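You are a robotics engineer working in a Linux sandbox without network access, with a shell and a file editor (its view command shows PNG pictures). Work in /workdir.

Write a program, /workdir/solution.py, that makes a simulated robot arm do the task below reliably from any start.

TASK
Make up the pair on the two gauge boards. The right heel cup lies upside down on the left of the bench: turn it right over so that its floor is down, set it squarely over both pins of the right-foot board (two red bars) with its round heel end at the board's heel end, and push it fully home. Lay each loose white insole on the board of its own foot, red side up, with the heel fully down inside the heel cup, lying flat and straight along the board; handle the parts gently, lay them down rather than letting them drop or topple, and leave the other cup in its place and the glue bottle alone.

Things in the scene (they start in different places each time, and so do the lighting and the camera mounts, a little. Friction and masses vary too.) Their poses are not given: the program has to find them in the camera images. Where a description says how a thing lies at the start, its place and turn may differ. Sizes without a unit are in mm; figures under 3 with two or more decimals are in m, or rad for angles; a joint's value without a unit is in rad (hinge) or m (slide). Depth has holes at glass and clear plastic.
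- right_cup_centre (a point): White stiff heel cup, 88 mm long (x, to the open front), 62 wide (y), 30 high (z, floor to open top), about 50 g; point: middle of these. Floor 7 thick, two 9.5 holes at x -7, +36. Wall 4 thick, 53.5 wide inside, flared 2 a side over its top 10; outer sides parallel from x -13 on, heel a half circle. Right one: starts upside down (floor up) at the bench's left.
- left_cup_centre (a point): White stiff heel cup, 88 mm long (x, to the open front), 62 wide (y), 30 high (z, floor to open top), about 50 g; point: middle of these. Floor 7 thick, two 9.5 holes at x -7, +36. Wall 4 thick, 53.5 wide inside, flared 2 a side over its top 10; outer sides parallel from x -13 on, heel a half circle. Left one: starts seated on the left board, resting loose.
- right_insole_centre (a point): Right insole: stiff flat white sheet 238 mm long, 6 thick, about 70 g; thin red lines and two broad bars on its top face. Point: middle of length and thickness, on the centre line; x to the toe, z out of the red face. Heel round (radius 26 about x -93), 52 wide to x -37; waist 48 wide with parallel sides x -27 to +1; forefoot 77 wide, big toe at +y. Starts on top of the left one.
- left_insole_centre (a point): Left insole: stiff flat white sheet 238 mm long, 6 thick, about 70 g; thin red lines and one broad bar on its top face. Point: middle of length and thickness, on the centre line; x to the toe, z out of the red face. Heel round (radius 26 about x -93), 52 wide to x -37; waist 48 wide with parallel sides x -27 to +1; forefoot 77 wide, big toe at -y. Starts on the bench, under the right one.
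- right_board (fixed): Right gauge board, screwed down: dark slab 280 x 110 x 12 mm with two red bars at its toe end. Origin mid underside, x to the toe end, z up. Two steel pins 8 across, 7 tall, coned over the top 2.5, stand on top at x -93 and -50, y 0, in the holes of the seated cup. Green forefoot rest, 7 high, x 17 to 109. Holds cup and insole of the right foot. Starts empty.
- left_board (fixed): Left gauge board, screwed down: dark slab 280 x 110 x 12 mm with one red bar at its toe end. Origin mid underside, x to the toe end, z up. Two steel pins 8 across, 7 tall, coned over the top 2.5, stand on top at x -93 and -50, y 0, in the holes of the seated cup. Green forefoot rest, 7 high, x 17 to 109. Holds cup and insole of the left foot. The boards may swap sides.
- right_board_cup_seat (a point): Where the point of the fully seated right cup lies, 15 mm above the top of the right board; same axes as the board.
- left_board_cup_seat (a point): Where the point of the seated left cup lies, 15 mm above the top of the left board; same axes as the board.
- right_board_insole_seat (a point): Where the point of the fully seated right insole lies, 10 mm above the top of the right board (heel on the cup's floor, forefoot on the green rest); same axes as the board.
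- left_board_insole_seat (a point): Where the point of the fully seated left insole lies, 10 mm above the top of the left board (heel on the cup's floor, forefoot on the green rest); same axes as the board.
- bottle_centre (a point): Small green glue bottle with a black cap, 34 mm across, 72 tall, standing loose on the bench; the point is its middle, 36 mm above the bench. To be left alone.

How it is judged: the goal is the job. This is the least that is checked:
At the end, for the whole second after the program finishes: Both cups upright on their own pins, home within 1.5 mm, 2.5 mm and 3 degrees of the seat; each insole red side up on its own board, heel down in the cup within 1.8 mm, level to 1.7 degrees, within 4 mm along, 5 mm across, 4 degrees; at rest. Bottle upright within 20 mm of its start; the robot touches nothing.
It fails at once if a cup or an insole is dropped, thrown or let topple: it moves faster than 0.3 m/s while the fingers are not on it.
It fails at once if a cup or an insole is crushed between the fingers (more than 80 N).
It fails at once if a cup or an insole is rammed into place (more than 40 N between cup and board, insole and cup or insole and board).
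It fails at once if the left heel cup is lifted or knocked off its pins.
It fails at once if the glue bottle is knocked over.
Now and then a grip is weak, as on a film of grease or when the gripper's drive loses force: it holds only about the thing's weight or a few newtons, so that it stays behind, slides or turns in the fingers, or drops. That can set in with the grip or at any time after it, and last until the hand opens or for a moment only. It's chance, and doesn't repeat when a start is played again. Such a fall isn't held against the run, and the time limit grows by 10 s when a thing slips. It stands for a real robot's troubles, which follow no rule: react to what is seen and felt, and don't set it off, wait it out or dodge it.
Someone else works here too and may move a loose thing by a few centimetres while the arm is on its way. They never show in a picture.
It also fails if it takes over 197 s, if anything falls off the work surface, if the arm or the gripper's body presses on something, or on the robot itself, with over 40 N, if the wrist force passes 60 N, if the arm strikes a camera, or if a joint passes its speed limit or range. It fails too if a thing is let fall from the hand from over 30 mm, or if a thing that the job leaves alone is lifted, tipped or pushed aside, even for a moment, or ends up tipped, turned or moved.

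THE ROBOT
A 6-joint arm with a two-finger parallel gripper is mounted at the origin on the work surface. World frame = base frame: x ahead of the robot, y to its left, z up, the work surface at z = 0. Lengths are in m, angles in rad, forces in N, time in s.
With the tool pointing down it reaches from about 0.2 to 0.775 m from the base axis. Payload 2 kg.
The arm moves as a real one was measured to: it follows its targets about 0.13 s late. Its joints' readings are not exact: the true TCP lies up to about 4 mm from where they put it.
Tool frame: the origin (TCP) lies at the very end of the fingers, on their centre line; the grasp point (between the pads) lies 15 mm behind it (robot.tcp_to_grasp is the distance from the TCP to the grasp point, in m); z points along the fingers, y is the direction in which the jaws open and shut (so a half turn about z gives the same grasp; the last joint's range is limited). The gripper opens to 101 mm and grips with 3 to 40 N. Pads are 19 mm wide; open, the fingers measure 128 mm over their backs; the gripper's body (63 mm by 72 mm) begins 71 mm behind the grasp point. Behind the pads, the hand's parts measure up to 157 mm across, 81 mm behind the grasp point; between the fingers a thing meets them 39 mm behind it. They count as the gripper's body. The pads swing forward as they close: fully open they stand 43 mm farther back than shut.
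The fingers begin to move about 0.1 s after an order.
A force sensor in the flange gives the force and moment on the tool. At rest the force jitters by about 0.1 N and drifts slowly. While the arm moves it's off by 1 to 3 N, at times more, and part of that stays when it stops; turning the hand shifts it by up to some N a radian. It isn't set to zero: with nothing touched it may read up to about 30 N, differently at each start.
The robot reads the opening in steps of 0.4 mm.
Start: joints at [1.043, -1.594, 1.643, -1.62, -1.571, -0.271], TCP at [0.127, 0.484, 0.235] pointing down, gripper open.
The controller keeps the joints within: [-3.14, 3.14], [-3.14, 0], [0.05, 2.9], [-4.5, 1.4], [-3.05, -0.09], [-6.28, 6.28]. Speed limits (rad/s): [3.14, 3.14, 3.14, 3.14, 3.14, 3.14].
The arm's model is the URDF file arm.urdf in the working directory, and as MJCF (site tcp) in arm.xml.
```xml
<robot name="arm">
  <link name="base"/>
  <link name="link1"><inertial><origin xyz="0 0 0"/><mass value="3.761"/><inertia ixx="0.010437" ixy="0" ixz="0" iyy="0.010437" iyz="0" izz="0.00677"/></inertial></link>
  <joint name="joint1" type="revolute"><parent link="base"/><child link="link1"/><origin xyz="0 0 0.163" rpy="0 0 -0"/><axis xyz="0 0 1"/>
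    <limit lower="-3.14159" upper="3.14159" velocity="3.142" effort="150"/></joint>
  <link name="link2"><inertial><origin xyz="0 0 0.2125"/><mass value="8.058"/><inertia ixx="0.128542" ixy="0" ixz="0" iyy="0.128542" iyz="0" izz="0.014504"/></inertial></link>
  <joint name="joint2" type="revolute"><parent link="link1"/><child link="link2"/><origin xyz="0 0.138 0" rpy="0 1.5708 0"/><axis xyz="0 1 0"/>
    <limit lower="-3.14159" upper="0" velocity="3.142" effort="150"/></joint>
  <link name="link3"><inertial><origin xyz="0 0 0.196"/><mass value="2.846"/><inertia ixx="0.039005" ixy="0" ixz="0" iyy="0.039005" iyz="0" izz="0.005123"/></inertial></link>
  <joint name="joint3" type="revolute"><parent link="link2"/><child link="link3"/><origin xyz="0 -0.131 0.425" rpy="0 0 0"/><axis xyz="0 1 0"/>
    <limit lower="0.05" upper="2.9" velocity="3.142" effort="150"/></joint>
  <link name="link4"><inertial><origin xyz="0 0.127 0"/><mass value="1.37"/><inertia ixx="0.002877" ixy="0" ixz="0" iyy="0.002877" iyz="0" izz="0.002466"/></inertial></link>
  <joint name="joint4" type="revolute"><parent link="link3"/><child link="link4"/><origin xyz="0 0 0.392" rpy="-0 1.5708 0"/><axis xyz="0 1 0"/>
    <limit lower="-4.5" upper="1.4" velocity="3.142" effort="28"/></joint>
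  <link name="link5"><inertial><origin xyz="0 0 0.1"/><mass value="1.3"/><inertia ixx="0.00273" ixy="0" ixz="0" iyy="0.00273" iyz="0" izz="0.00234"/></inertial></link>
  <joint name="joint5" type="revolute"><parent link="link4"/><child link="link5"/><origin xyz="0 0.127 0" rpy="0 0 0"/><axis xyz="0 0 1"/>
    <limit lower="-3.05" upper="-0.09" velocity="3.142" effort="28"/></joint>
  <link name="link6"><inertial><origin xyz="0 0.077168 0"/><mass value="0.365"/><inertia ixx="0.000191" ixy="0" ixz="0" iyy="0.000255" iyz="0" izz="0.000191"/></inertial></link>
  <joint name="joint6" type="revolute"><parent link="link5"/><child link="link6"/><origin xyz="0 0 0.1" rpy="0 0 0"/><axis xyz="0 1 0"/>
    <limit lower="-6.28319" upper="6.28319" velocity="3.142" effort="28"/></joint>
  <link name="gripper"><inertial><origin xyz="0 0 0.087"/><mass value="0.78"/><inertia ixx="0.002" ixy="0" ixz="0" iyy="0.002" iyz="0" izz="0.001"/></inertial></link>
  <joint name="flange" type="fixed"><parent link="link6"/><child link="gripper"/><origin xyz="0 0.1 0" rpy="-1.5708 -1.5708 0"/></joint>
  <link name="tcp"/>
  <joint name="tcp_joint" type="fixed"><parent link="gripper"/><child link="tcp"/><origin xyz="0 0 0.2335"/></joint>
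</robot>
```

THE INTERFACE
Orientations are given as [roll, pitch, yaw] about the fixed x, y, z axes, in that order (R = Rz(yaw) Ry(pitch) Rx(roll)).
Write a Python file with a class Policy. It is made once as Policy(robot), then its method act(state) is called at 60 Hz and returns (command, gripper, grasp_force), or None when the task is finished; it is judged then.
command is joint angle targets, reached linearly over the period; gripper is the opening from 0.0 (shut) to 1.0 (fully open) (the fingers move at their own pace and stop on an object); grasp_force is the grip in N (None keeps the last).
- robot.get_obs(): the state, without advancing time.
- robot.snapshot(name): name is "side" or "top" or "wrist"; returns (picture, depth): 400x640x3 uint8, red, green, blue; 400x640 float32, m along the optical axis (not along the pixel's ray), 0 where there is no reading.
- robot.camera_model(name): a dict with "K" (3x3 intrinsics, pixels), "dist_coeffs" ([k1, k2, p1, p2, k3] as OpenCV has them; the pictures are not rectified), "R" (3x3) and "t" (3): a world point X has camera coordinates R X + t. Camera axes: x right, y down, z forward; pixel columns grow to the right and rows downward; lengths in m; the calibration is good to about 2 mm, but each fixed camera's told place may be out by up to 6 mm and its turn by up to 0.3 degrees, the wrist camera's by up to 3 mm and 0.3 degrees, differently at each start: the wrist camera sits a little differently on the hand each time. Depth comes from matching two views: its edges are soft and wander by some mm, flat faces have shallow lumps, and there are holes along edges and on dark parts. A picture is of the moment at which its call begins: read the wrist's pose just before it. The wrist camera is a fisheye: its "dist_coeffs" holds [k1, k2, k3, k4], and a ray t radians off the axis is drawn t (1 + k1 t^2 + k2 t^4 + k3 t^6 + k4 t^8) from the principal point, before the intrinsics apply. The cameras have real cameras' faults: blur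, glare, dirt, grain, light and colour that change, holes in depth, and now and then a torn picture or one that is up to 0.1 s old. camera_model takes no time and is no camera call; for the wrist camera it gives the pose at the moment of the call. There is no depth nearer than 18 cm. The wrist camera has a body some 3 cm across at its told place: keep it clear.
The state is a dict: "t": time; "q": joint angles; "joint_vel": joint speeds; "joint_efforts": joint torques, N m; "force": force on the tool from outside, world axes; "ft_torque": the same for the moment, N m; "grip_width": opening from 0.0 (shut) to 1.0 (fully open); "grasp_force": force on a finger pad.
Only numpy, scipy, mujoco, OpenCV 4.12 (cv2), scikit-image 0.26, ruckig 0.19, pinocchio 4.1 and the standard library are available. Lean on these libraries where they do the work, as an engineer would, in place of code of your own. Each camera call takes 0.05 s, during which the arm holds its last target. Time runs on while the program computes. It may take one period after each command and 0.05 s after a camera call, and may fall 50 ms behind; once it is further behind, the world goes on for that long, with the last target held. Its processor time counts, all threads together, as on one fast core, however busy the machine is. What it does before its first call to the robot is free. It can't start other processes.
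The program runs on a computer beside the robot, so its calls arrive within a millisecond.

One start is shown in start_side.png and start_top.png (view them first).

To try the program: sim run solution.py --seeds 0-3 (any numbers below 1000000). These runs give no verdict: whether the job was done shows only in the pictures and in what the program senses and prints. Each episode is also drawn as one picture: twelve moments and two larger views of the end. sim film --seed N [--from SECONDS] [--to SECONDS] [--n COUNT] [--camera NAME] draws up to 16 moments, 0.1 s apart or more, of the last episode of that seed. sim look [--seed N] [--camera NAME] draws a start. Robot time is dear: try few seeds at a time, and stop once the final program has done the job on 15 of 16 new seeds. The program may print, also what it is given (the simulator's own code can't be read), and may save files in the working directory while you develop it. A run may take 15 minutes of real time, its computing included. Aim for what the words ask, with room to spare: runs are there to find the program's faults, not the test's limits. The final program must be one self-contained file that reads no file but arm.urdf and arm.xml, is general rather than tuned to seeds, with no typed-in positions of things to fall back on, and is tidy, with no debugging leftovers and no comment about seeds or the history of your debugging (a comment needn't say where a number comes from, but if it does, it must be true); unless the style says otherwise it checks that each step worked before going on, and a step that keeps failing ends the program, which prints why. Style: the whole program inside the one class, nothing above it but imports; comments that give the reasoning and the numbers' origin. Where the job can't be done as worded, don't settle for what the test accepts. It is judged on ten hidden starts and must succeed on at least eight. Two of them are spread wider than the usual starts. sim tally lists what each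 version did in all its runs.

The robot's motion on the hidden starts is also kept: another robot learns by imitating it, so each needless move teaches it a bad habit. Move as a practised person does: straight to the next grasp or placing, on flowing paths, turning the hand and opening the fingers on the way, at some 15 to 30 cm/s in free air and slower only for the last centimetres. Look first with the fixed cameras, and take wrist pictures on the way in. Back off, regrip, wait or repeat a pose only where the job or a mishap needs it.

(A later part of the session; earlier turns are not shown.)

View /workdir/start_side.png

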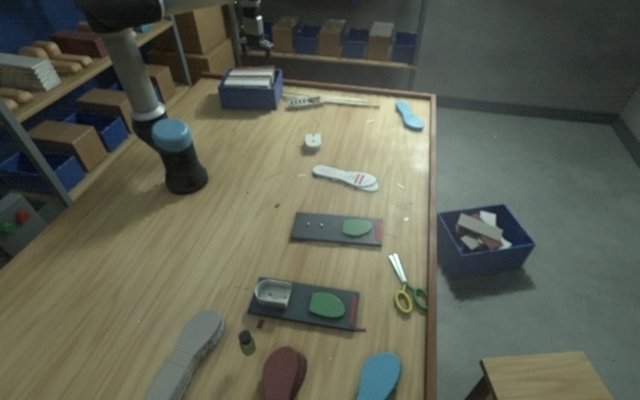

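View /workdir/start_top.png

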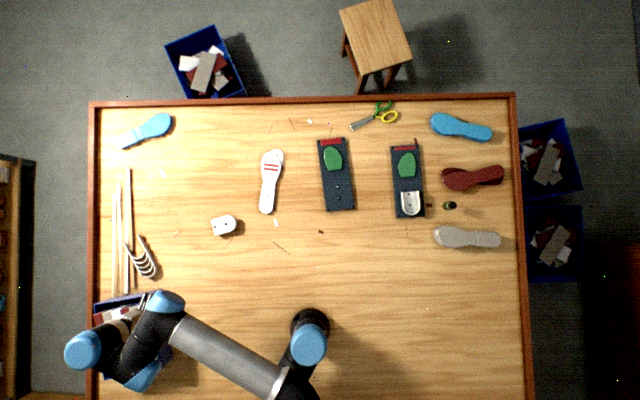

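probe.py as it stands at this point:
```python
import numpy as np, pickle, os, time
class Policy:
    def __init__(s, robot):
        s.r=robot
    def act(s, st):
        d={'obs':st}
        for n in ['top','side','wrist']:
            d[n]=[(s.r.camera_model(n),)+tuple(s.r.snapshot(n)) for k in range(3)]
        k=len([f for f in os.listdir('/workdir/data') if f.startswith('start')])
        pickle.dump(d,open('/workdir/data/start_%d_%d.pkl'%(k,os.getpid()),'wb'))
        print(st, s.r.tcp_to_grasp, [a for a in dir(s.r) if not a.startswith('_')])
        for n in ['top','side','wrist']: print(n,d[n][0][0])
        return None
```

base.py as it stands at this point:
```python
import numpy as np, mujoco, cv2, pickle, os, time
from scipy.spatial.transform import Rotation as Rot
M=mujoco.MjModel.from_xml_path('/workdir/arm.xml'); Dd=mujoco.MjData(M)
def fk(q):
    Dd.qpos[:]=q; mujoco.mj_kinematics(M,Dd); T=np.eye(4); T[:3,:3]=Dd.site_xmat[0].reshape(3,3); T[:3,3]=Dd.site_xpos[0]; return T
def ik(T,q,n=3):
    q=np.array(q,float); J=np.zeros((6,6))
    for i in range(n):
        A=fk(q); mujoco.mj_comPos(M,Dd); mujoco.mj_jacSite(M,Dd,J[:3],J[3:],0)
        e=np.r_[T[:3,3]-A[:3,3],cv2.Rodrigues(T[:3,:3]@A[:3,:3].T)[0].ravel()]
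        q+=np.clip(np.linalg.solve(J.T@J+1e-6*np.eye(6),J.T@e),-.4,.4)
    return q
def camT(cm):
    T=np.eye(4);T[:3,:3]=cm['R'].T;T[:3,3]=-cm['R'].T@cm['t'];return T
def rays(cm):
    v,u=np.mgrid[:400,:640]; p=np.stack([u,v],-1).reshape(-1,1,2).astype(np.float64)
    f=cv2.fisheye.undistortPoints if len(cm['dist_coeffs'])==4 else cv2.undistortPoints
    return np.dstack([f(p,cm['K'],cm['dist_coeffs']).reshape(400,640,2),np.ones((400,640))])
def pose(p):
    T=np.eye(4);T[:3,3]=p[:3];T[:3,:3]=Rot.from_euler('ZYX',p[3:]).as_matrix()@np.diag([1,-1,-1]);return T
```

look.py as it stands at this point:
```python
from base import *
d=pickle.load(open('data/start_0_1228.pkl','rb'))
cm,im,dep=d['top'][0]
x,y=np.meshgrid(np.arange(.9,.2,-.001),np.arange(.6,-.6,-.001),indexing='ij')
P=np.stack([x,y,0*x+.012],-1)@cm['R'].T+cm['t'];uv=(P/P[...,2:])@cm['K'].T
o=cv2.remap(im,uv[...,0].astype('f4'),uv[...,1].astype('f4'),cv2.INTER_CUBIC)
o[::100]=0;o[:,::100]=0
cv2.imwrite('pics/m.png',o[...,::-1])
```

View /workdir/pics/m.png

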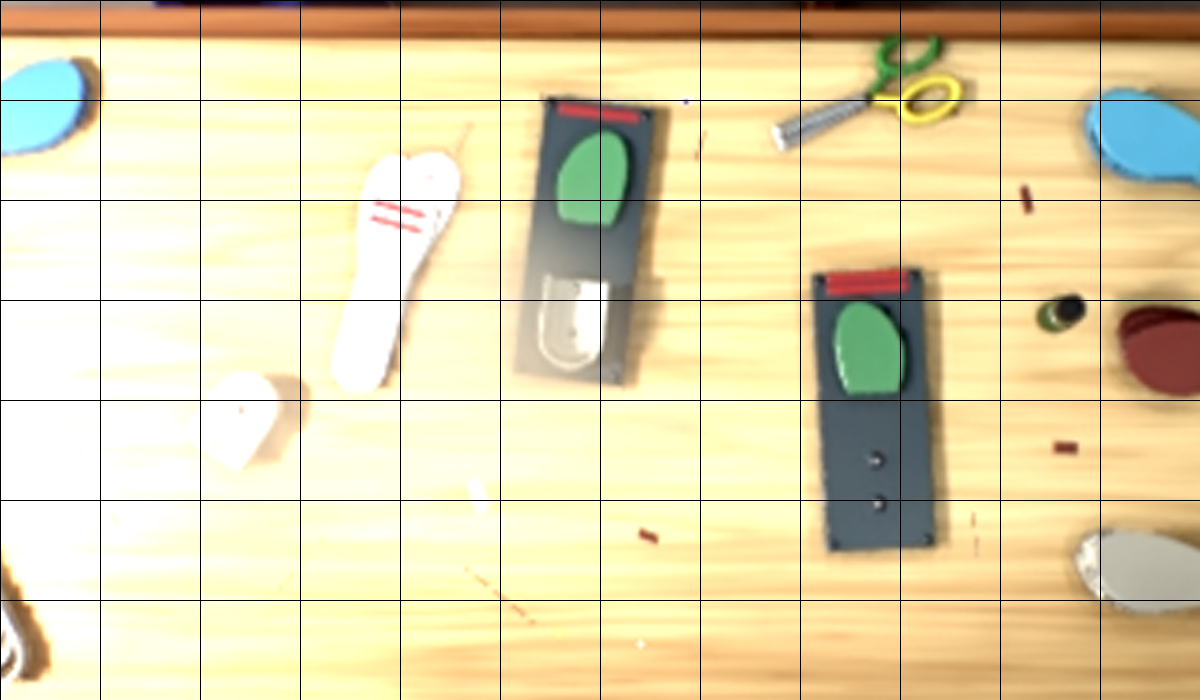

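```bash
cd /workdir; cat base.py > probe.py; cat >> probe.py <<'E'
class Policy:
    def __init__(s, robot):
        s.r=robot; s.g=s.run(); s.log=[]; s.pics=[]; s.w=1.; s.ev=[]
        print(os.getcwd(), globals().get('__file__'))
    def act(s, st):
        s.st=st
        try: next(s.g)
        except StopIteration:
            pickle.dump((s.log,s.pics,s.ev),open('/workdir/data/probe1.pkl','wb')); return None
        s.q=ik(pose(s.p),s.q); s.log.append((st,s.q.copy(),s.p.copy(),s.w))
        return s.q,s.w,20
    def move(s,p,T=None):
        p=np.array(p,float); p[3:]=np.radians(p[3:]); a=s.p.copy()
        T=T or max(.6,np.linalg.norm(p[:3]-a[:3])/.2,np.abs(p[3:]-a[3:]).max()/.9)
        for u in np.linspace(0,1,int(T*60)):
            s.p=a+(p-a)*u**3*(10-15*u+6*u*u); yield
    def wait(s,T):
        for i in range(int(T*60)): yield
    def snap(s,tag):
        yield from s.wait(.4)
        st=s.r.get_obs(); cm=s.r.camera_model('wrist'); s.pics.append((tag,st,cm)+tuple(s.r.snapshot('wrist')))
    def run(s):
        s.q=s.st['q'].copy(); T=fk(s.q); s.p=np.r_[T[:3,3],np.arctan2(T[1,0],T[0,0]),0,0]
        yield from s.snap('start')
        for tag,p in [('cup',[.483,.36,.10,150,0,0]),('cup',[.483,.36,.06,150,-40,0]),('cup',[.483,.36,.04,150,0,0]),
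                      ('ins',[.62,.222,.10,168,0,0]),('ins',[.62,.222,.01,168,0,0]),('ins',[.68,.21,.01,168,-20,0]),
                      ('lb',[.64,.015,.10,173,0,0]),('lb',[.64,.015,.04,173,0,0]),('lb',[.58,.025,.06,173,25,0]),
                      ('rb',[.50,-.275,.10,183,0,0]),('rb',[.48,-.275,.02,183,0,0]),('rb',[.41,-.278,.06,183,25,0]),('rb',[.45,-.278,.06,100,0,0]),('rb',[.45,-.278,.06,260,-20,0])]:
            if tag=='lb' and p[2]==.10: yield from s.move([.68,.21,.08,168,-20,0])
            if tag=='rb' and p[4]==25: yield from s.move([.48,-.275,.06,183,0,0])
            yield from s.move(p); yield from s.snap(tag)
        yield from s.move([.38,.0,.06,180,0,0])
        for w in [0,.3,.47,.62,.8,1]:
            s.w=w; yield from s.wait(1.0); yield from s.snap('w')
            back=.055*(.998-np.sqrt(1-(.058+w*.918)**2))
            yield from s.move([.38,0,.012-back,180,0,0]); yield from s.wait(.4)
            f0=s.st['force'].copy(); t0=s.st['t']
            for i in range(400):
                s.p[2]-=.005/60; yield
                if s.st['force'][2]-f0[2]>3: break
            z=fk(s.st['q'])[2,3]; yield from s.wait(.5)
            print(w,s.st['grip_width'],'contact z',z,'back',back,'settled',s.p[2],fk(s.st['q'])[2,3],s.st['force']-f0); s.ev.append((t0,s.st['t']))
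            yield from s.snap('touch')
            yield from s.move([.38,0,.02,180,0,0])
E
sim run probe.py --seeds 0-0
```

```text
seed 0: ran (66.31 s, 0.44 s of it while the program computed)
  peaks (forces smoothed over 0.04 s; joint_speed as a share of its limit): {'wrist_N': 29.64, 'joint_speed': 0.67}
  printed:
    /workdir /workdir/probe.py
    0 0.0 contact z -0.0004955944773016308 back -1.7412067953083145e-05 settled -0.0011492545987135704 -0.0005856419936488555 [-12.55266423   3.57433009  27.4464988 ]
    0.3 0.30136904761904765 contact z -0.0035137362146554496 back 0.003036799221263114 settled -0.004120132554596453 -0.0036519740836152836 [-10.59861295   1.49973536  23.58271608]
    0.47 0.4720238095238095 contact z -0.007386880512184418 back 0.00692858375829588 settled -0.008011917091629229 -0.00752119342510571 [-10.93097521   0.53882498  23.44425681]
    0.62 0.6208928571428571 contact z -0.012425314646404811 back 0.01205102520414383 settled -0.013051025204143814 -0.012622028924411277 [-9.19278247 -0.42220658 21.52980585]
    0.8 0.8024404761904762 contact z -0.021688379518744583 back 0.021339899016545427 settled -0.022339899016545487 -0.02189577504638776 [-9.53090043  0.08671711 21.78926053]
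    1 0.9985119047619048 contact z -0.04329041221252153 back 0.04291262132184177 settled -0.043912621321841434 -0.043453421514788565 [-11.90283702  -0.53710582  27.47639729]
seed 0 drawn, picture: /workdir/pics/film_13_0.png
1 run
```

```bash
cd /workdir; cat > look.py <<'E'
from base import *
np.set_printoptions(precision=2,suppress=True,linewidth=150)
log,pics,ev=pickle.load(open('data/probe1.pkl','rb'))
t=np.array([l[0]['t'] for l in log]);q=np.array([l[0]['q'] for l in log]);qc=np.array([l[1] for l in log]);F=np.array([l[0]['force'] for l in log]);Tq=np.array([l[0]['ft_torque'] for l in log]);gw=np.array([l[0]['grip_width'] for l in log]);w=np.array([l[3] for l in log])
P=np.array([fk(x)[:3,3] for x in q]);Pc=np.array([fk(x)[:3,3] for x in qc])
i=np.searchsorted(t,ev[0][1])
for k in range(i-38,i-12): print(round(t[k],3),Pc[k]*1e3,P[k]*1e3,F[k])
from scipy.optimize import least_squares
from scipy.signal import lfilter
tt=np.arange(t[0],35,1/240)
for j in range(6):
    u=np.interp(tt,t+1/60,qc[:,j]);y=np.interp(tt,t,q[:,j])
    def r(x):
        a=np.exp(-1/240/x[1]);ud=np.interp(tt-x[0],tt,u)-u[0]
        return lfilter([1-a],[1,-a],ud)+u[0]-y
    s=least_squares(r,[.05,.05],bounds=(.001,1));print(j,s.x*1e3,np.std(s.fun)*1e3)
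def plot(ys,h=250):
    im=np.full((h,1800,3),255,np.uint8);lo,hi=ys.min(),ys.max()
    for y,c in zip(ys.T,[(0,0,255),(0,160,0),(255,0,0)]): cv2.polylines(im,[np.c_[t/t[-1]*1800,(hi-y)/(hi-lo)*(h-1)].astype(np.int32)],0,c)
    cv2.putText(im,'%.3f..%.3f'%(lo,hi),(5,15),0,.5,0);return im
cv2.imwrite('pics/m2.png',np.vstack([plot(np.clip(F-F[0],-8,8),400),plot(np.clip(Tq-Tq[0],-.6,.6)),plot(P),plot(np.c_[gw,w],150)]))
cv2.imwrite('pics/m.png',np.vstack([np.hstack([p[3] for p in pics[i:i+3]]) for i in range(1,16,3)])[...,::-1])
for p in pics: print(p[0],(fk(p[1]['q'])[:3,3]*1e3),p[1]['force'],end=';')
k=np.where(np.diff(w)!=0)[0][0];print(gw[k:k+70])
E
python look.py
```

View /workdir/pics/m.png

View /workdir/pics/m2.png

```text
29.85 [380.     0.    -0.57] [380.01   0.01   0.14] [-5.65 -1.73 -8.88]
29.867 [380.    -0.    -0.65] [380.03  -0.01   0.07] [-6.2  -2.11 -8.53]
29.883 [380.     0.    -0.73] [380.02  -0.    -0.01] [-6.09 -2.04 -8.61]
29.9 [380.    -0.    -0.82] [379.99  -0.    -0.11] [-6.16 -1.75 -8.94]
29.917 [380.    0.   -0.9] [380.    -0.02  -0.19] [-6.13 -1.7  -8.67]
29.933 [380.    -0.    -0.98] [380.01  -0.    -0.25] [-6.13 -1.92 -8.45]
29.95 [380.    -0.    -1.07] [380.01   0.01  -0.36] [-6.2  -1.98 -8.76]
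29.967 [380.     0.    -1.15] [380.01  -0.    -0.43] [-6.45 -1.51 -6.32]
29.983 [380.    -0.    -1.15] [380.02  -0.    -0.5 ] [-8.94 -0.96  0.2 ]
30.0 [380.    -0.    -1.15] [380.05  -0.02  -0.52] [-11.5   -0.61   4.39]
30.017 [380.    -0.    -1.15] [380.01  -0.01  -0.57] [-13.07  -0.11   7.9 ]
30.033 [380.    -0.    -1.15] [380.07  -0.04  -0.55] [-14.44   0.09  11.02]
30.05 [380.     0.    -1.15] [380.05  -0.05  -0.58] [-15.23   0.71  13.01]
30.067 [380.     0.    -1.15] [380.07  -0.03  -0.58] [-16.01   0.45  14.57]
30.083 [380.     0.    -1.15] [380.05  -0.06  -0.6 ] [-16.49   0.62  15.61]
30.1 [380.    -0.    -1.15] [380.06  -0.06  -0.59] [-16.98   0.71  16.67]
30.117 [380.    -0.    -1.15] [380.06  -0.03  -0.61] [-17.22   0.84  16.92]
30.133 [380.    -0.    -1.15] [380.1   -0.06  -0.57] [-17.71   0.88  17.26]
30.15 [380.     0.    -1.15] [380.04  -0.04  -0.62] [-17.84   0.77  17.83]
30.167 [380.    -0.    -1.15] [380.05  -0.04  -0.63] [-17.57   0.9   17.8 ]
30.183 [380.     0.    -1.15] [380.07  -0.07  -0.6 ] [-17.9    0.94  18.24]
30.2 [380.    -0.    -1.15] [380.07  -0.04  -0.61] [-17.97   1.05  17.98]
30.217 [380.     0.    -1.15] [380.08  -0.06  -0.6 ] [-17.99   0.8   18.48]
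30.233 [380.    -0.    -1.15] [380.09  -0.07  -0.58] [-18.22   0.93  18.23]
30.25 [380.     0.    -1.15] [380.06  -0.04  -0.62] [-18.19   1.09  18.18]
30.267 [380.    -0.    -1.15] [380.06  -0.03  -0.62] [-18.01   1.11  18.54]
0 [55.79 71.52] 0.17971914342429948
1 [55.94 71.49] 0.29730356444230027
2 [53.15 74.19] 0.24931386770926792
3 [49.74 77.63] 0.33816856003144175
4 [49.68 77.66] 0.14223906422433838
5 [50.17 76.88] 0.14344195168023124
start [126.96 483.59 234.98] [ 3.04  5.35 -8.76];cup [483.01 360.02 100.02] [-5.65  1.28 -9.11];cup [482.97 359.99  59.99] [-4.53  0.92 -3.18];cup [482.96 360.05  40.01] [-5.3   0.91 -8.61];ins [620.02 221.99 100.03] [-6.27 -0.17 -8.8 ];ins [620.   221.99  10.03] [-5.35 -0.18 -8.77];ins [679.98 209.98   9.92] [-6.22 -0.78 -6.68];lb [640.02  15.01 100.03] [-5.81 -0.93 -8.39];lb [640.    15.    40.01] [-5.5  -1.7  -8.94];lb [580.03  25.01  60.02] [ -4.23  -1.89 -12.19];rb [ 499.99 -275.     99.99] [-5.87 -2.4  -9.26];rb [ 480. -275.   20.] [-6.54 -2.43 -8.67];rb [ 409.99 -278.04   59.99] [ -5.09  -3.24 -12.94];rb [ 449.99 -278.01   60.01] [-0.59  5.67 -8.89];rb [ 449.98 -278.     59.96] [ 0.92 -9.45 -6.01];w [380.02  -0.    60.  ] [-5.76 -2.83 -9.4 ];touch [380.08  -0.07  -0.6 ] [-18.2    1.12  18.74];w [380.01  -0.    20.01] [-5.86 -2.64 -8.82];touch [380.13  -0.08  -3.63] [-16.53  -0.86  15.03];w [380.01  -0.01  20.02] [-5.3  -2.54 -9.5 ];touch [380.12  -0.12  -7.52] [-16.68  -1.25  15.36];w [380.    -0.01  20.  ] [-5.79 -2.7  -9.68];touch [380.12  -0.09 -12.62] [-15.55  -2.29  12.72];w [380.01   0.01  20.  ] [-5.68 -2.4  -9.44];touch [380.09  -0.08 -21.94] [-15.94  -2.33  13.13];w [380.01   0.    20.01] [-6.33 -2.02 -9.1 ];touch [380.14  -0.   -43.47] [-18.67  -2.72  18.64];[ 1.    1.    1.    1.    1.    1.    1.    1.    0.99  0.98  0.97  0.96  0.95  0.94  0.93  0.91  0.89  0.88  0.86  0.84  0.82  0.8   0.78  0.76
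  0.74  0.71  0.69  0.66  0.64  0.61  0.58  0.56  0.53  0.5   0.47  0.44  0.41  0.38  0.36  0.34  0.32  0.3   0.28  0.26  0.24  0.21  0.2   0.17
  0.15  0.13  0.11  0.09  0.07  0.05  0.03  0.01  0.    0.    0.    0.    0.   -0.   -0.   -0.   -0.   -0.   -0.   -0.   -0.   -0.  ]
```

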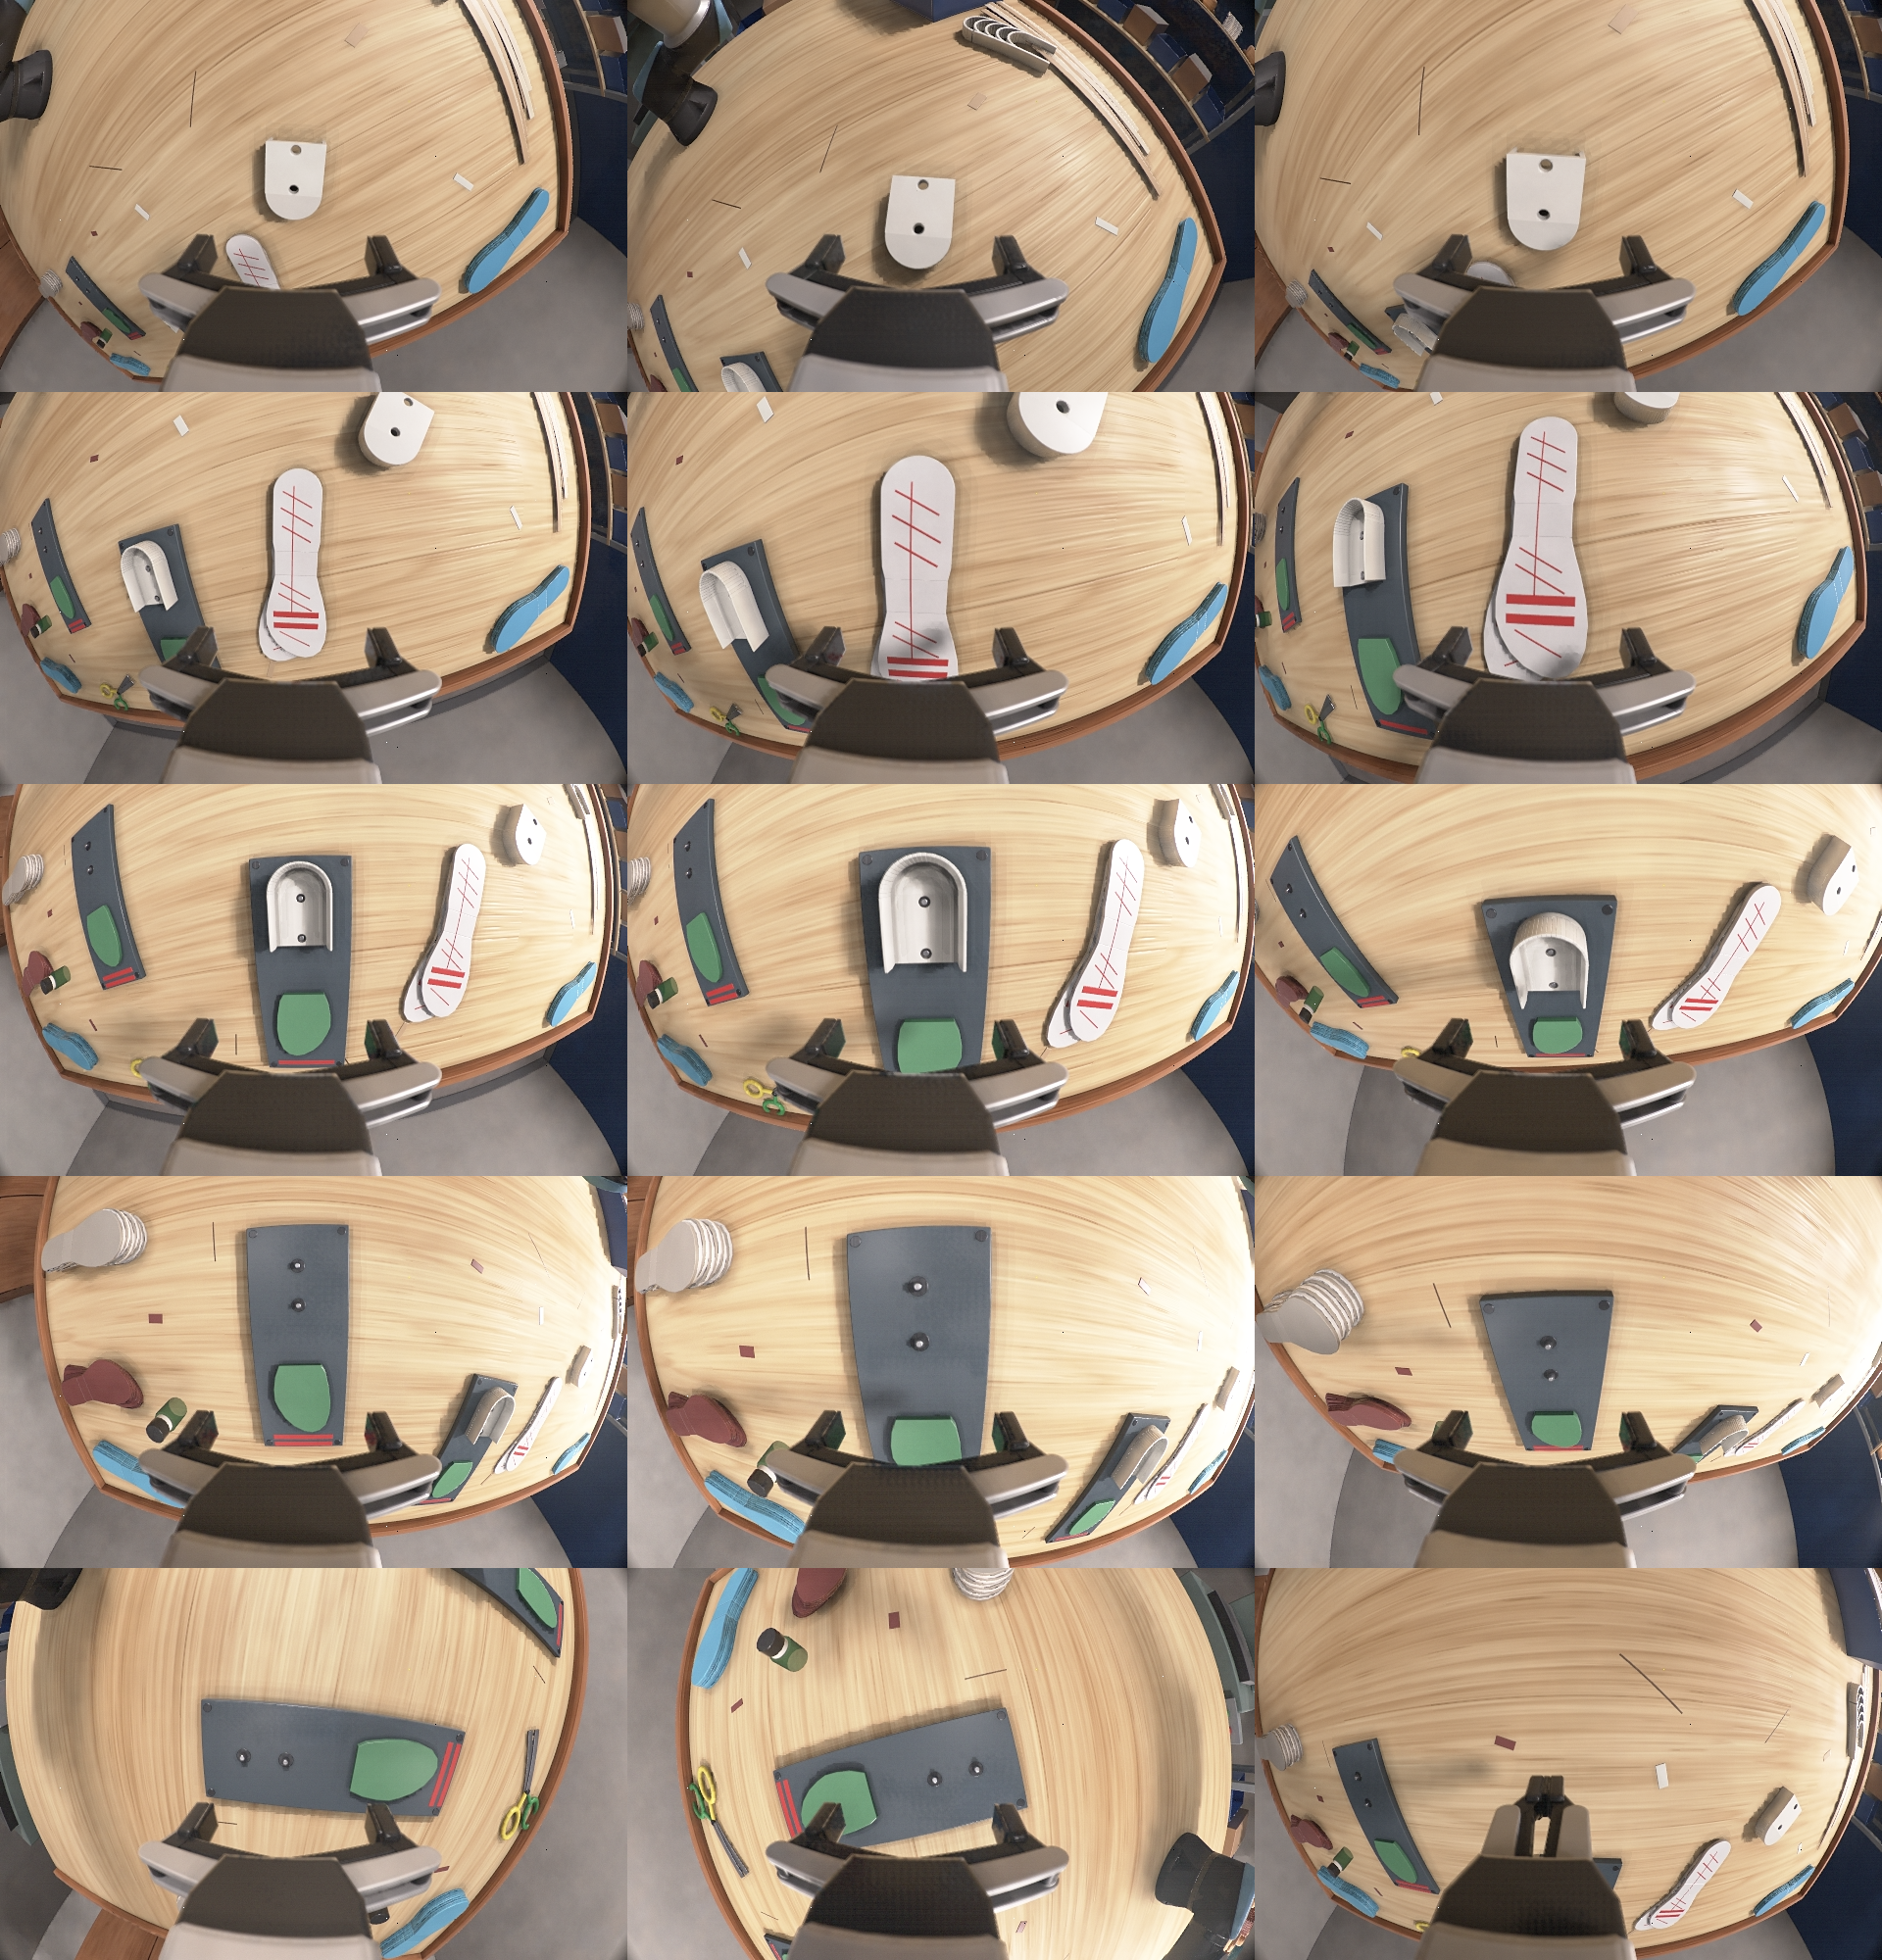

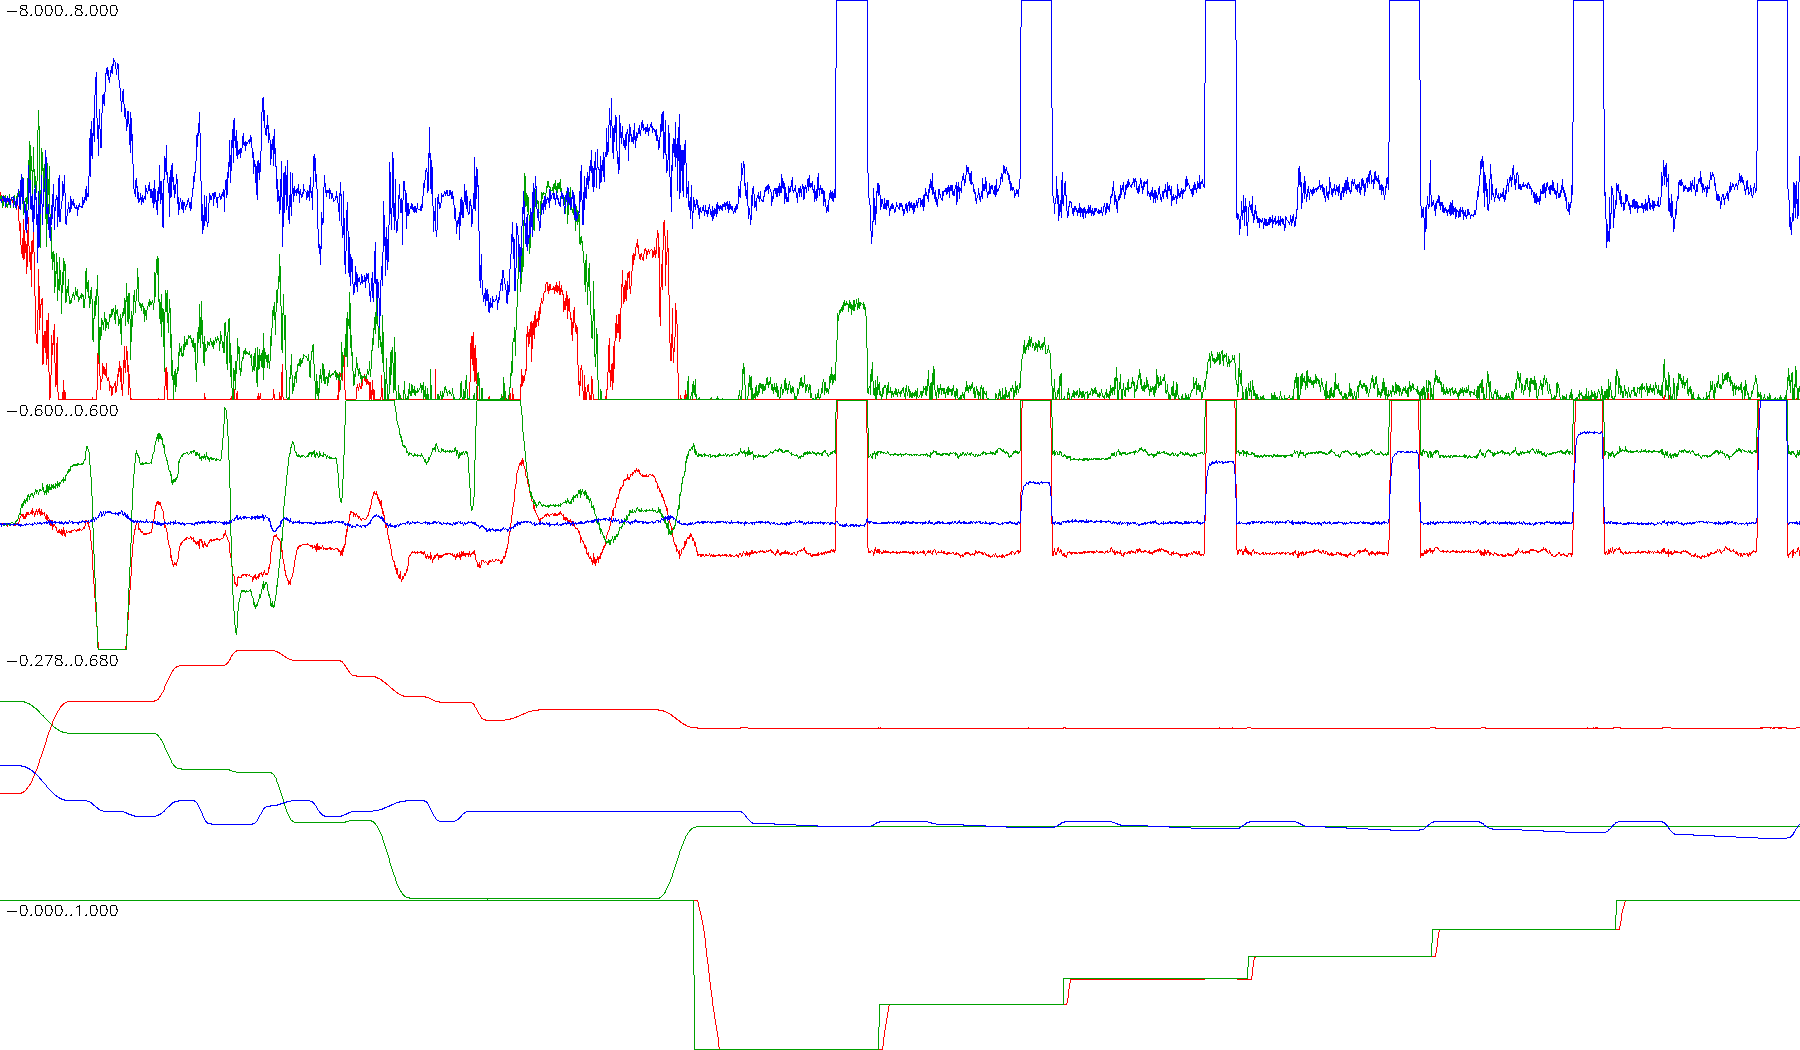

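```bash
cd /workdir; cat > look.py <<'E'
from base import *
log,pics,ev=pickle.load(open('data/probe1.pkl','rb'))
def z(i,x,y,w=160,h=160,f=4): return cv2.resize(pics[i][3][y:y+h,x:x+w],None,fx=f,fy=f,interpolation=cv2.INTER_CUBIC)
a=np.hstack([z(3,220,130),z(8,220,50),z(9,225,100)])
b=np.hstack([z(11,220,40),z(12,220,100),z(20,215,180)])
c=np.hstack([z(2,130,220,320,100,3),z(22,130,190,320,100,3)])
cv2.imwrite('pics/m.png',np.vstack([a,b,c])[...,::-1])
E
python look.py
```

View /workdir/pics/m.png

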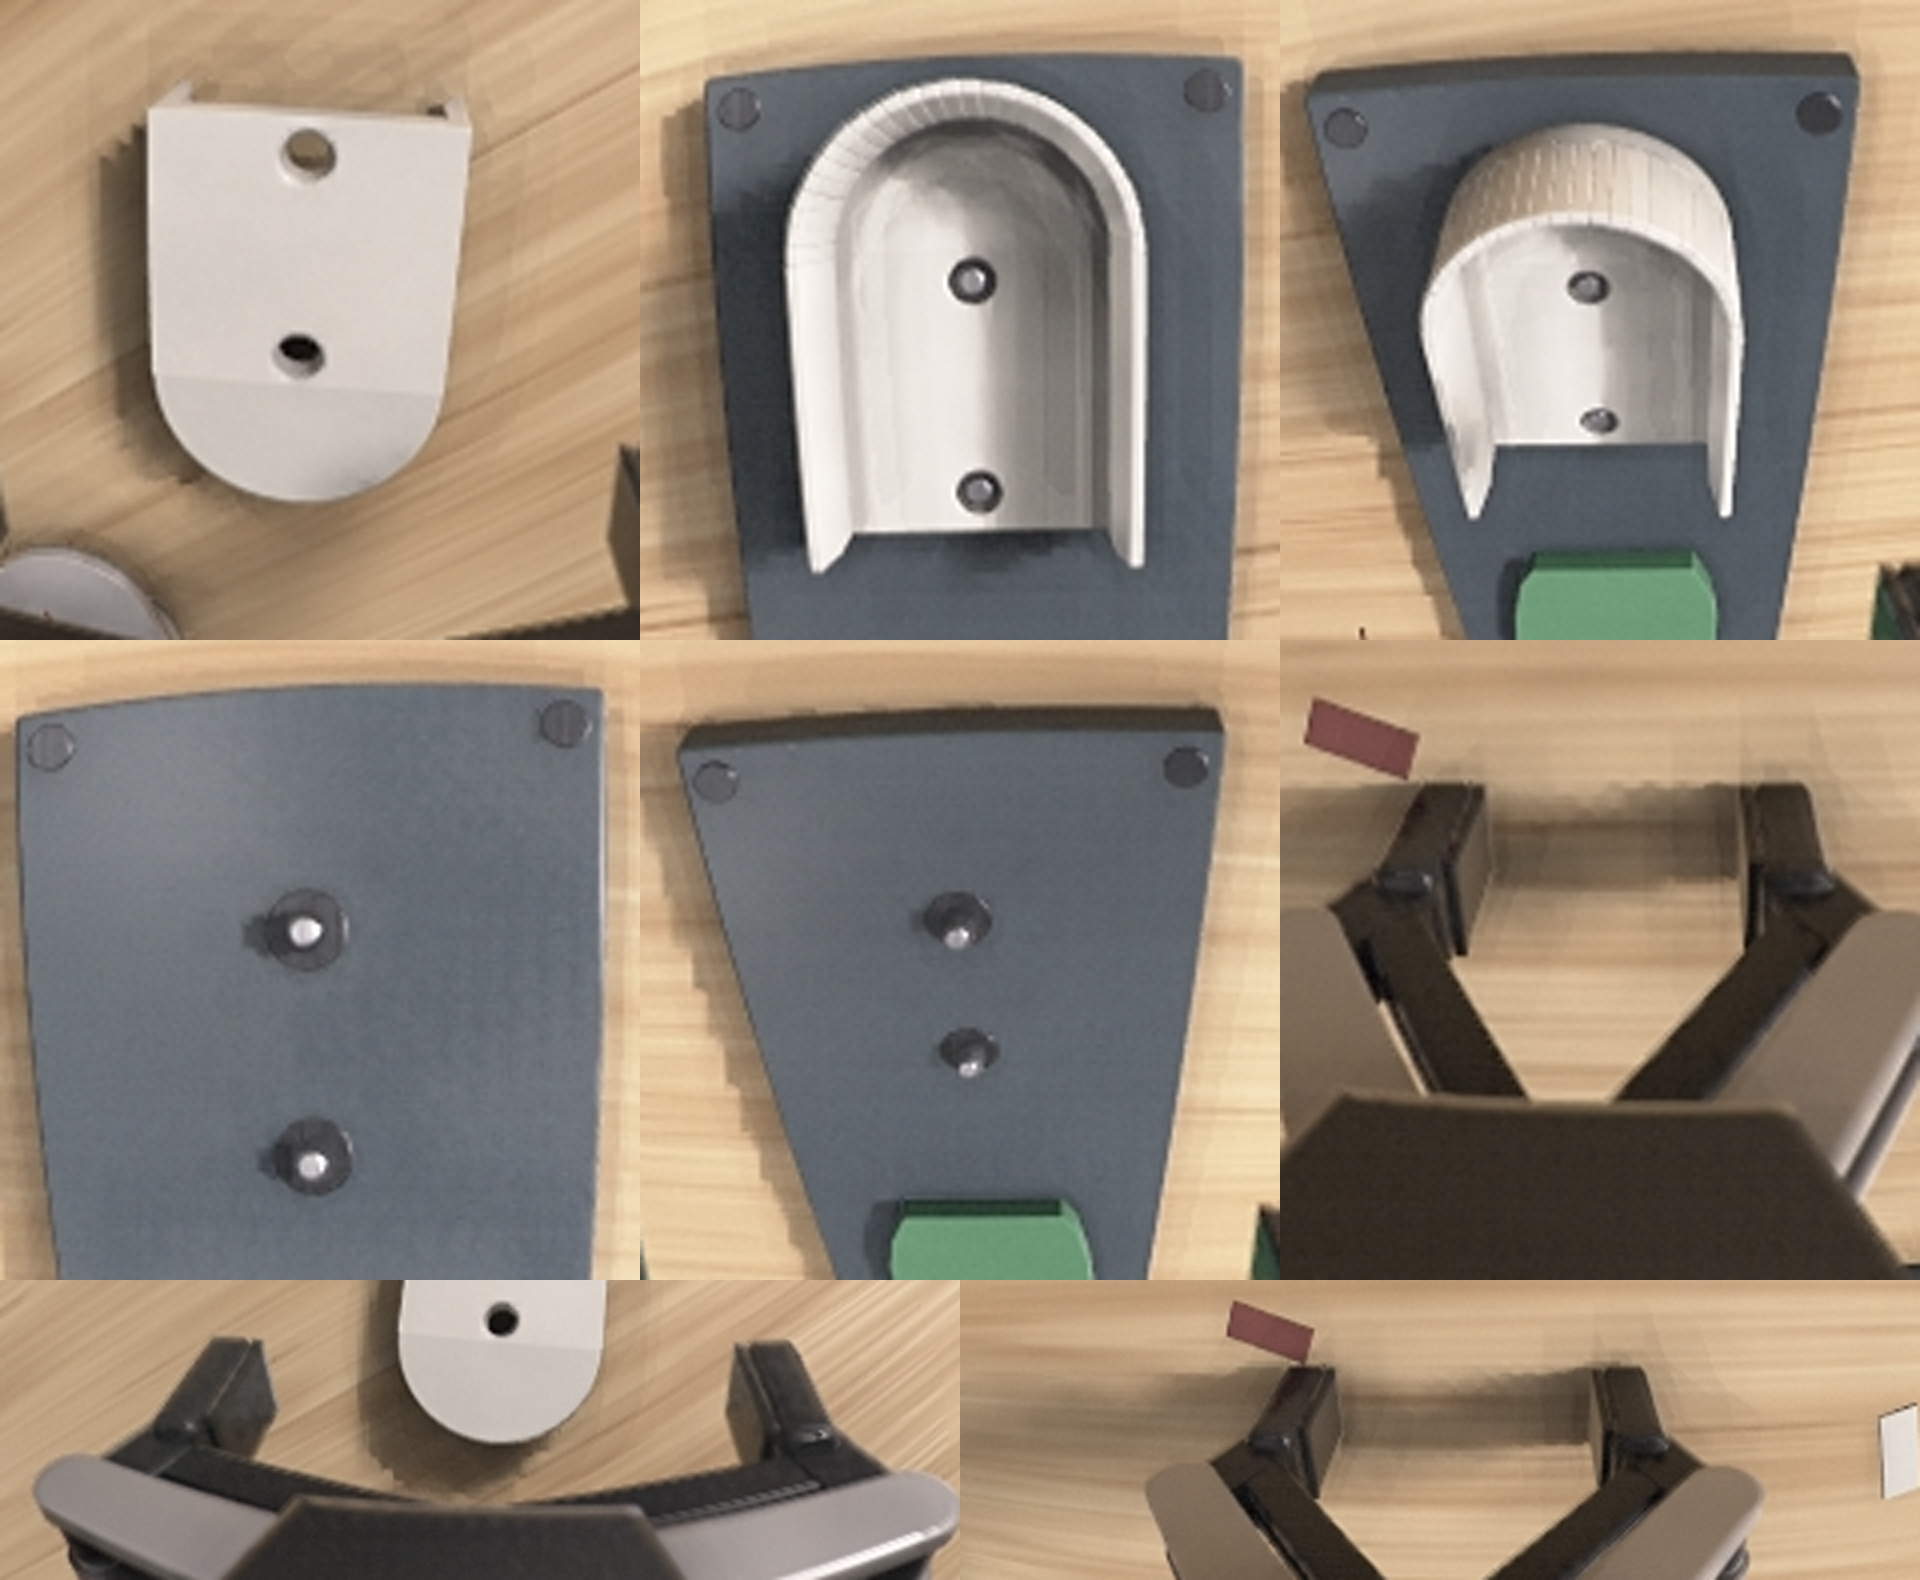

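```bash
cd /workdir; cat > cal.py <<'E'
from base import *
from scipy.optimize import least_squares
from scipy.ndimage import gaussian_filter1d
np.set_printoptions(precision=2,suppress=True,linewidth=150)
log,pics,ev=pickle.load(open('data/probe1.pkl','rb'))
K=pics[0][2]['K'];kd=pics[0][2]['dist_coeffs']
HE=np.linalg.inv(fk(pics[0][1]['q']))@camT(pics[0][2])
RAY=rays(pics[0][2])
def proj(C,P):
    X=(P-C[:3,3])@C[:3,:3]; r=np.hypot(X[...,0],X[...,1])+1e-9; t=np.arctan2(r,X[...,2]); t2=t*t
    s=t*(1+t2*(kd[0]+t2*(kd[1]+t2*(kd[2]+t2*kd[3]))))/r
    return np.stack([K[0,0]*X[...,0]*s+K[0,2],K[1,1]*X[...,1]*s+K[1,2]],-1).astype('f4')
def se3(x):
    T=np.eye(4);T[:3,:3]=cv2.Rodrigues(np.array(x[3:],float))[0];T[:3,3]=x[:3];return T
def flat(x,y,a,z=0): return se3([x,y,z,0,0,a])
def boardpts():
    E=[]
    for a,b in [((-.135,-.055),(.135,-.055)),((.14,-.05),(.14,.05)),((.135,.055),(-.135,.055)),((-.14,.05),(-.14,-.05))]:
        a,b=np.array(a),np.array(b);L=np.linalg.norm(b-a);t=(b-a)/L
        for u in np.linspace(0,1,int(L/.005)):
            for z,nz in((0,-1),(.012,1)): E.append([[*(a+u*(b-a)),z],[*t,0],[t[1],-t[0],0],[0,0,nz]])
    return np.array(E)
B=boardpts()
def measure(im,C,T,R):
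    E=B@T[:3,:3].T;p=E[:,0]+T[:3,3];v=p-C[:3,3];ok=(E[:,2]*v).sum(1)*(E[:,3]*v).sum(1)<0
    uv=proj(C,p);ok&=(uv[:,1]<232)|((uv[:,1]<285)&(abs(uv[:,0]-297)<65));ok&=(uv>8).all(1)&(uv[:,0]<630)
    E,p,v,i=E[ok],p[ok],v[ok],np.where(ok)[0]
    m=np.cross(E[:,1],v);m/=np.linalg.norm(m,axis=1)[:,None];m*=np.sign((m*(E[:,2]+E[:,3])).sum(1))[:,None]
    px=np.linalg.norm(v,axis=1)/247;s=np.arange(-R,R+.01,.25)
    uv=proj(C,p[:,None]+m[:,None]*(px[:,None]*s)[...,None]);pr=cv2.remap(im[...,0].astype('f4'),uv,None,cv2.INTER_CUBIC)
    g=gaussian_filter1d(pr,2,axis=1,order=1);k=np.clip(g.argmax(1),1,len(s)-2);a=np.arange(len(k))
    d=.5*(g[a,k-1]-g[a,k+1])/(g[a,k-1]-2*g[a,k]+g[a,k+1]-1e-6);off=(s[k]+.25*np.clip(d,-1,1))*px
    q=p+m*off[:,None]
    return i,(q-C[:3,3])@C[:3,:3],m@C[:3,:3],px
if __name__=='__main__':
  for joints in (0,1):
    x=np.r_[np.zeros(12),.658,.015,-.12,0,.49,-.275,.05,0,0]
    views=[(7,0),(8,0),(9,0),(10,1),(11,1),(12,1),(13,1),(14,1)]
    def CT(x,i,b): return fk(pics[i][1]['q']+x[6:12])@se3(x[:6])@HE,flat(*x[12+4*b:16+4*b])
    for R in (10,5,2,2):
        Ms=[measure(pics[i][3],*CT(x,i,b),R) for i,b in views]
        def res(x,split=False):
            r=[]
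            for (i,b),(idx,q,m,px) in zip(views,Ms):
                C,T=CT(x,i,b);A=np.linalg.inv(C)@T;r.append(((B[idx,0]@A[:3,:3].T+A[:3,3]-q)*m).sum(1)/px+x[20])
            if split:return r
            return np.concatenate(r+[x[:3]/.003,x[3:6]/.005,x[6:12]/(.003 if joints else 1e-6),x[[15,19]]/.003])
        x=least_squares(res,x,loss='soft_l1',f_scale=.2,x_scale=.001).x
    print('he',x[:3]*1e3,np.degrees(x[3:6]),'joint mrad',x[6:12]*1e3,'boards',x[12:20]*1e3,'bias px',x[20]);print([round(np.median(abs(r)),2) for r in res(x,True)])
    for i in list(range(1,15))+[16,20,26]:
        C=fk(pics[i][1]['q']+x[6:12])@se3(x[:6])@HE;d=pics[i][4];P=(RAY*d[...,None])@C[:3,:3].T+C[:3,3]
        ok=(d>0)&(abs(P[...,2])<.005)&(np.hypot(*(P[...,:2]-C[:2,3]).transpose(2,0,1))<.2);Q=P[ok]
        A=np.c_[Q[:,:2]-fk(pics[i][1]['q'])[:2,3],np.ones(len(Q))];c=np.linalg.lstsq(A,Q[:,2])[0]
        print(i,pics[i][0],'camz',round(C[2,3],3),'plane',c*1e3,'sd',np.std(A@c-Q[:,2]).round(5)*1e3,len(Q))
  np.save('data/cal0.npy',x)
E
python cal.py
```

```text
he [ 3.53  0.18 -1.29] [-0.26  0.38  0.33] joint mrad [-0. -0.  0.  0. -0.  0.] boards [ 655.73   19.18 -108.48    0.89  488.72 -273.24   61.69    0.88] bias px -0.04727247522866176
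[np.float64(0.16), np.float64(0.17), np.float64(0.24), np.float64(0.17), np.float64(0.27), np.float64(0.17), np.float64(0.62), np.float64(0.16)]
1 cup camz 0.276 plane [-2.95  5.13  3.48] sd 0.64 41365
2 cup camz 0.253 plane [-1.65  8.06  3.4 ] sd 0.62 28487
3 cup camz 0.216 plane [-3.75  6.26  3.28] sd 0.62 45353
4 ins camz 0.276 plane [-2.19  4.44  3.5 ] sd 0.67 39633
5 ins camz 0.186 plane [-2.44  5.57  3.2 ] sd 0.6 24669
6 ins camz 0.206 plane [-2.16  6.38  3.21] sd 0.61 49585
7 lb camz 0.276 plane [-0.99  3.94  3.48] sd 0.7 37276
8 lb camz 0.216 plane [-0.67  4.57  3.31] sd 0.65 30955
9 lb camz 0.181 plane [-0.68  2.32  3.08] sd 0.65 12630
10 rb camz 0.276 plane [0.66 1.59 3.5 ] sd 0.74 40594
11 rb camz 0.196 plane [1.19 1.78 3.25] sd 0.63 25434
12 rb camz 0.181 plane [ 2.52 -1.94  3.55] sd 0.63 15095
13 rb camz 0.236 plane [2.93 5.47 3.32] sd 0.64 37171
14 rb camz 0.256 plane [ 2.76 -1.21  3.11] sd 0.7 40437
16 touch camz 0.175 plane [-1.12  3.99  3.25] sd 0.5900000000000001 25315
20 touch camz 0.168 plane [-1.13  3.99  3.23] sd 0.57 17133
26 touch camz 0.132 plane [83.52 -1.72 -2.13] sd 0.5 54
he [ 4.   -0.9  -8.38] [-0.28  0.25 -0.45] joint mrad [  0.     0.84 -10.59   6.19  -4.27  -0.45] boards [ 658.49   15.92  -96.24    7.63  489.3  -278.52   75.71    5.94] bias px 0.9487264427152731
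[np.float64(0.23), np.float64(0.15), np.float64(0.3), np.float64(0.21), np.float64(0.3), np.float64(0.2), np.float64(0.37), np.float64(0.66)]
1 cup camz 0.286 plane [0. 0. 0.] sd nan 0
2 cup camz 0.262 plane [0. 0. 0.] sd nan 0
3 cup camz 0.226 plane [0. 0. 0.] sd nan 0
4 ins camz 0.286 plane [0. 0. 0.] sd nan 0
5 ins camz 0.196 plane [0. 0. 0.] sd nan 0
6 ins camz 0.216 plane [0. 0. 0.] sd nan 0
7 lb camz 0.286 plane [0. 0. 0.] sd nan 0
8 lb camz 0.226 plane [0. 0. 0.] sd nan 0
9 lb camz 0.19 plane [0. 0. 0.] sd nan 0
10 rb camz 0.287 plane [0. 0. 0.] sd nan 0
11 rb camz 0.206 plane [0. 0. 0.] sd nan 0
12 rb camz 0.191 plane [0. 0. 0.] sd nan 0
13 rb camz 0.246 plane [0. 0. 0.] sd nan 0
14 rb camz 0.267 plane [0. 0. 0.] sd nan 0
16 touch camz 0.185 plane [0. 0. 0.] sd nan 0
20 touch camz 0.178 plane [0. 0. 0.] sd nan 0
26 touch camz 0.142 plane [0. 0. 0.] sd nan 0
numpy/_core/_methods.py:222: RuntimeWarning: Degrees of freedom <= 0 for slice
  ret = _var(a, axis=axis, dtype=dtype, out=out, ddof=ddof,
numpy/_core/_methods.py:180: RuntimeWarning: invalid value encountered in divide
  arrmean = um.true_divide(arrmean, div, out=arrmean,
numpy/_core/_methods.py:214: RuntimeWarning: invalid value encountered in scalar divide
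  ret = ret.dtype.type(ret / rcount)
```

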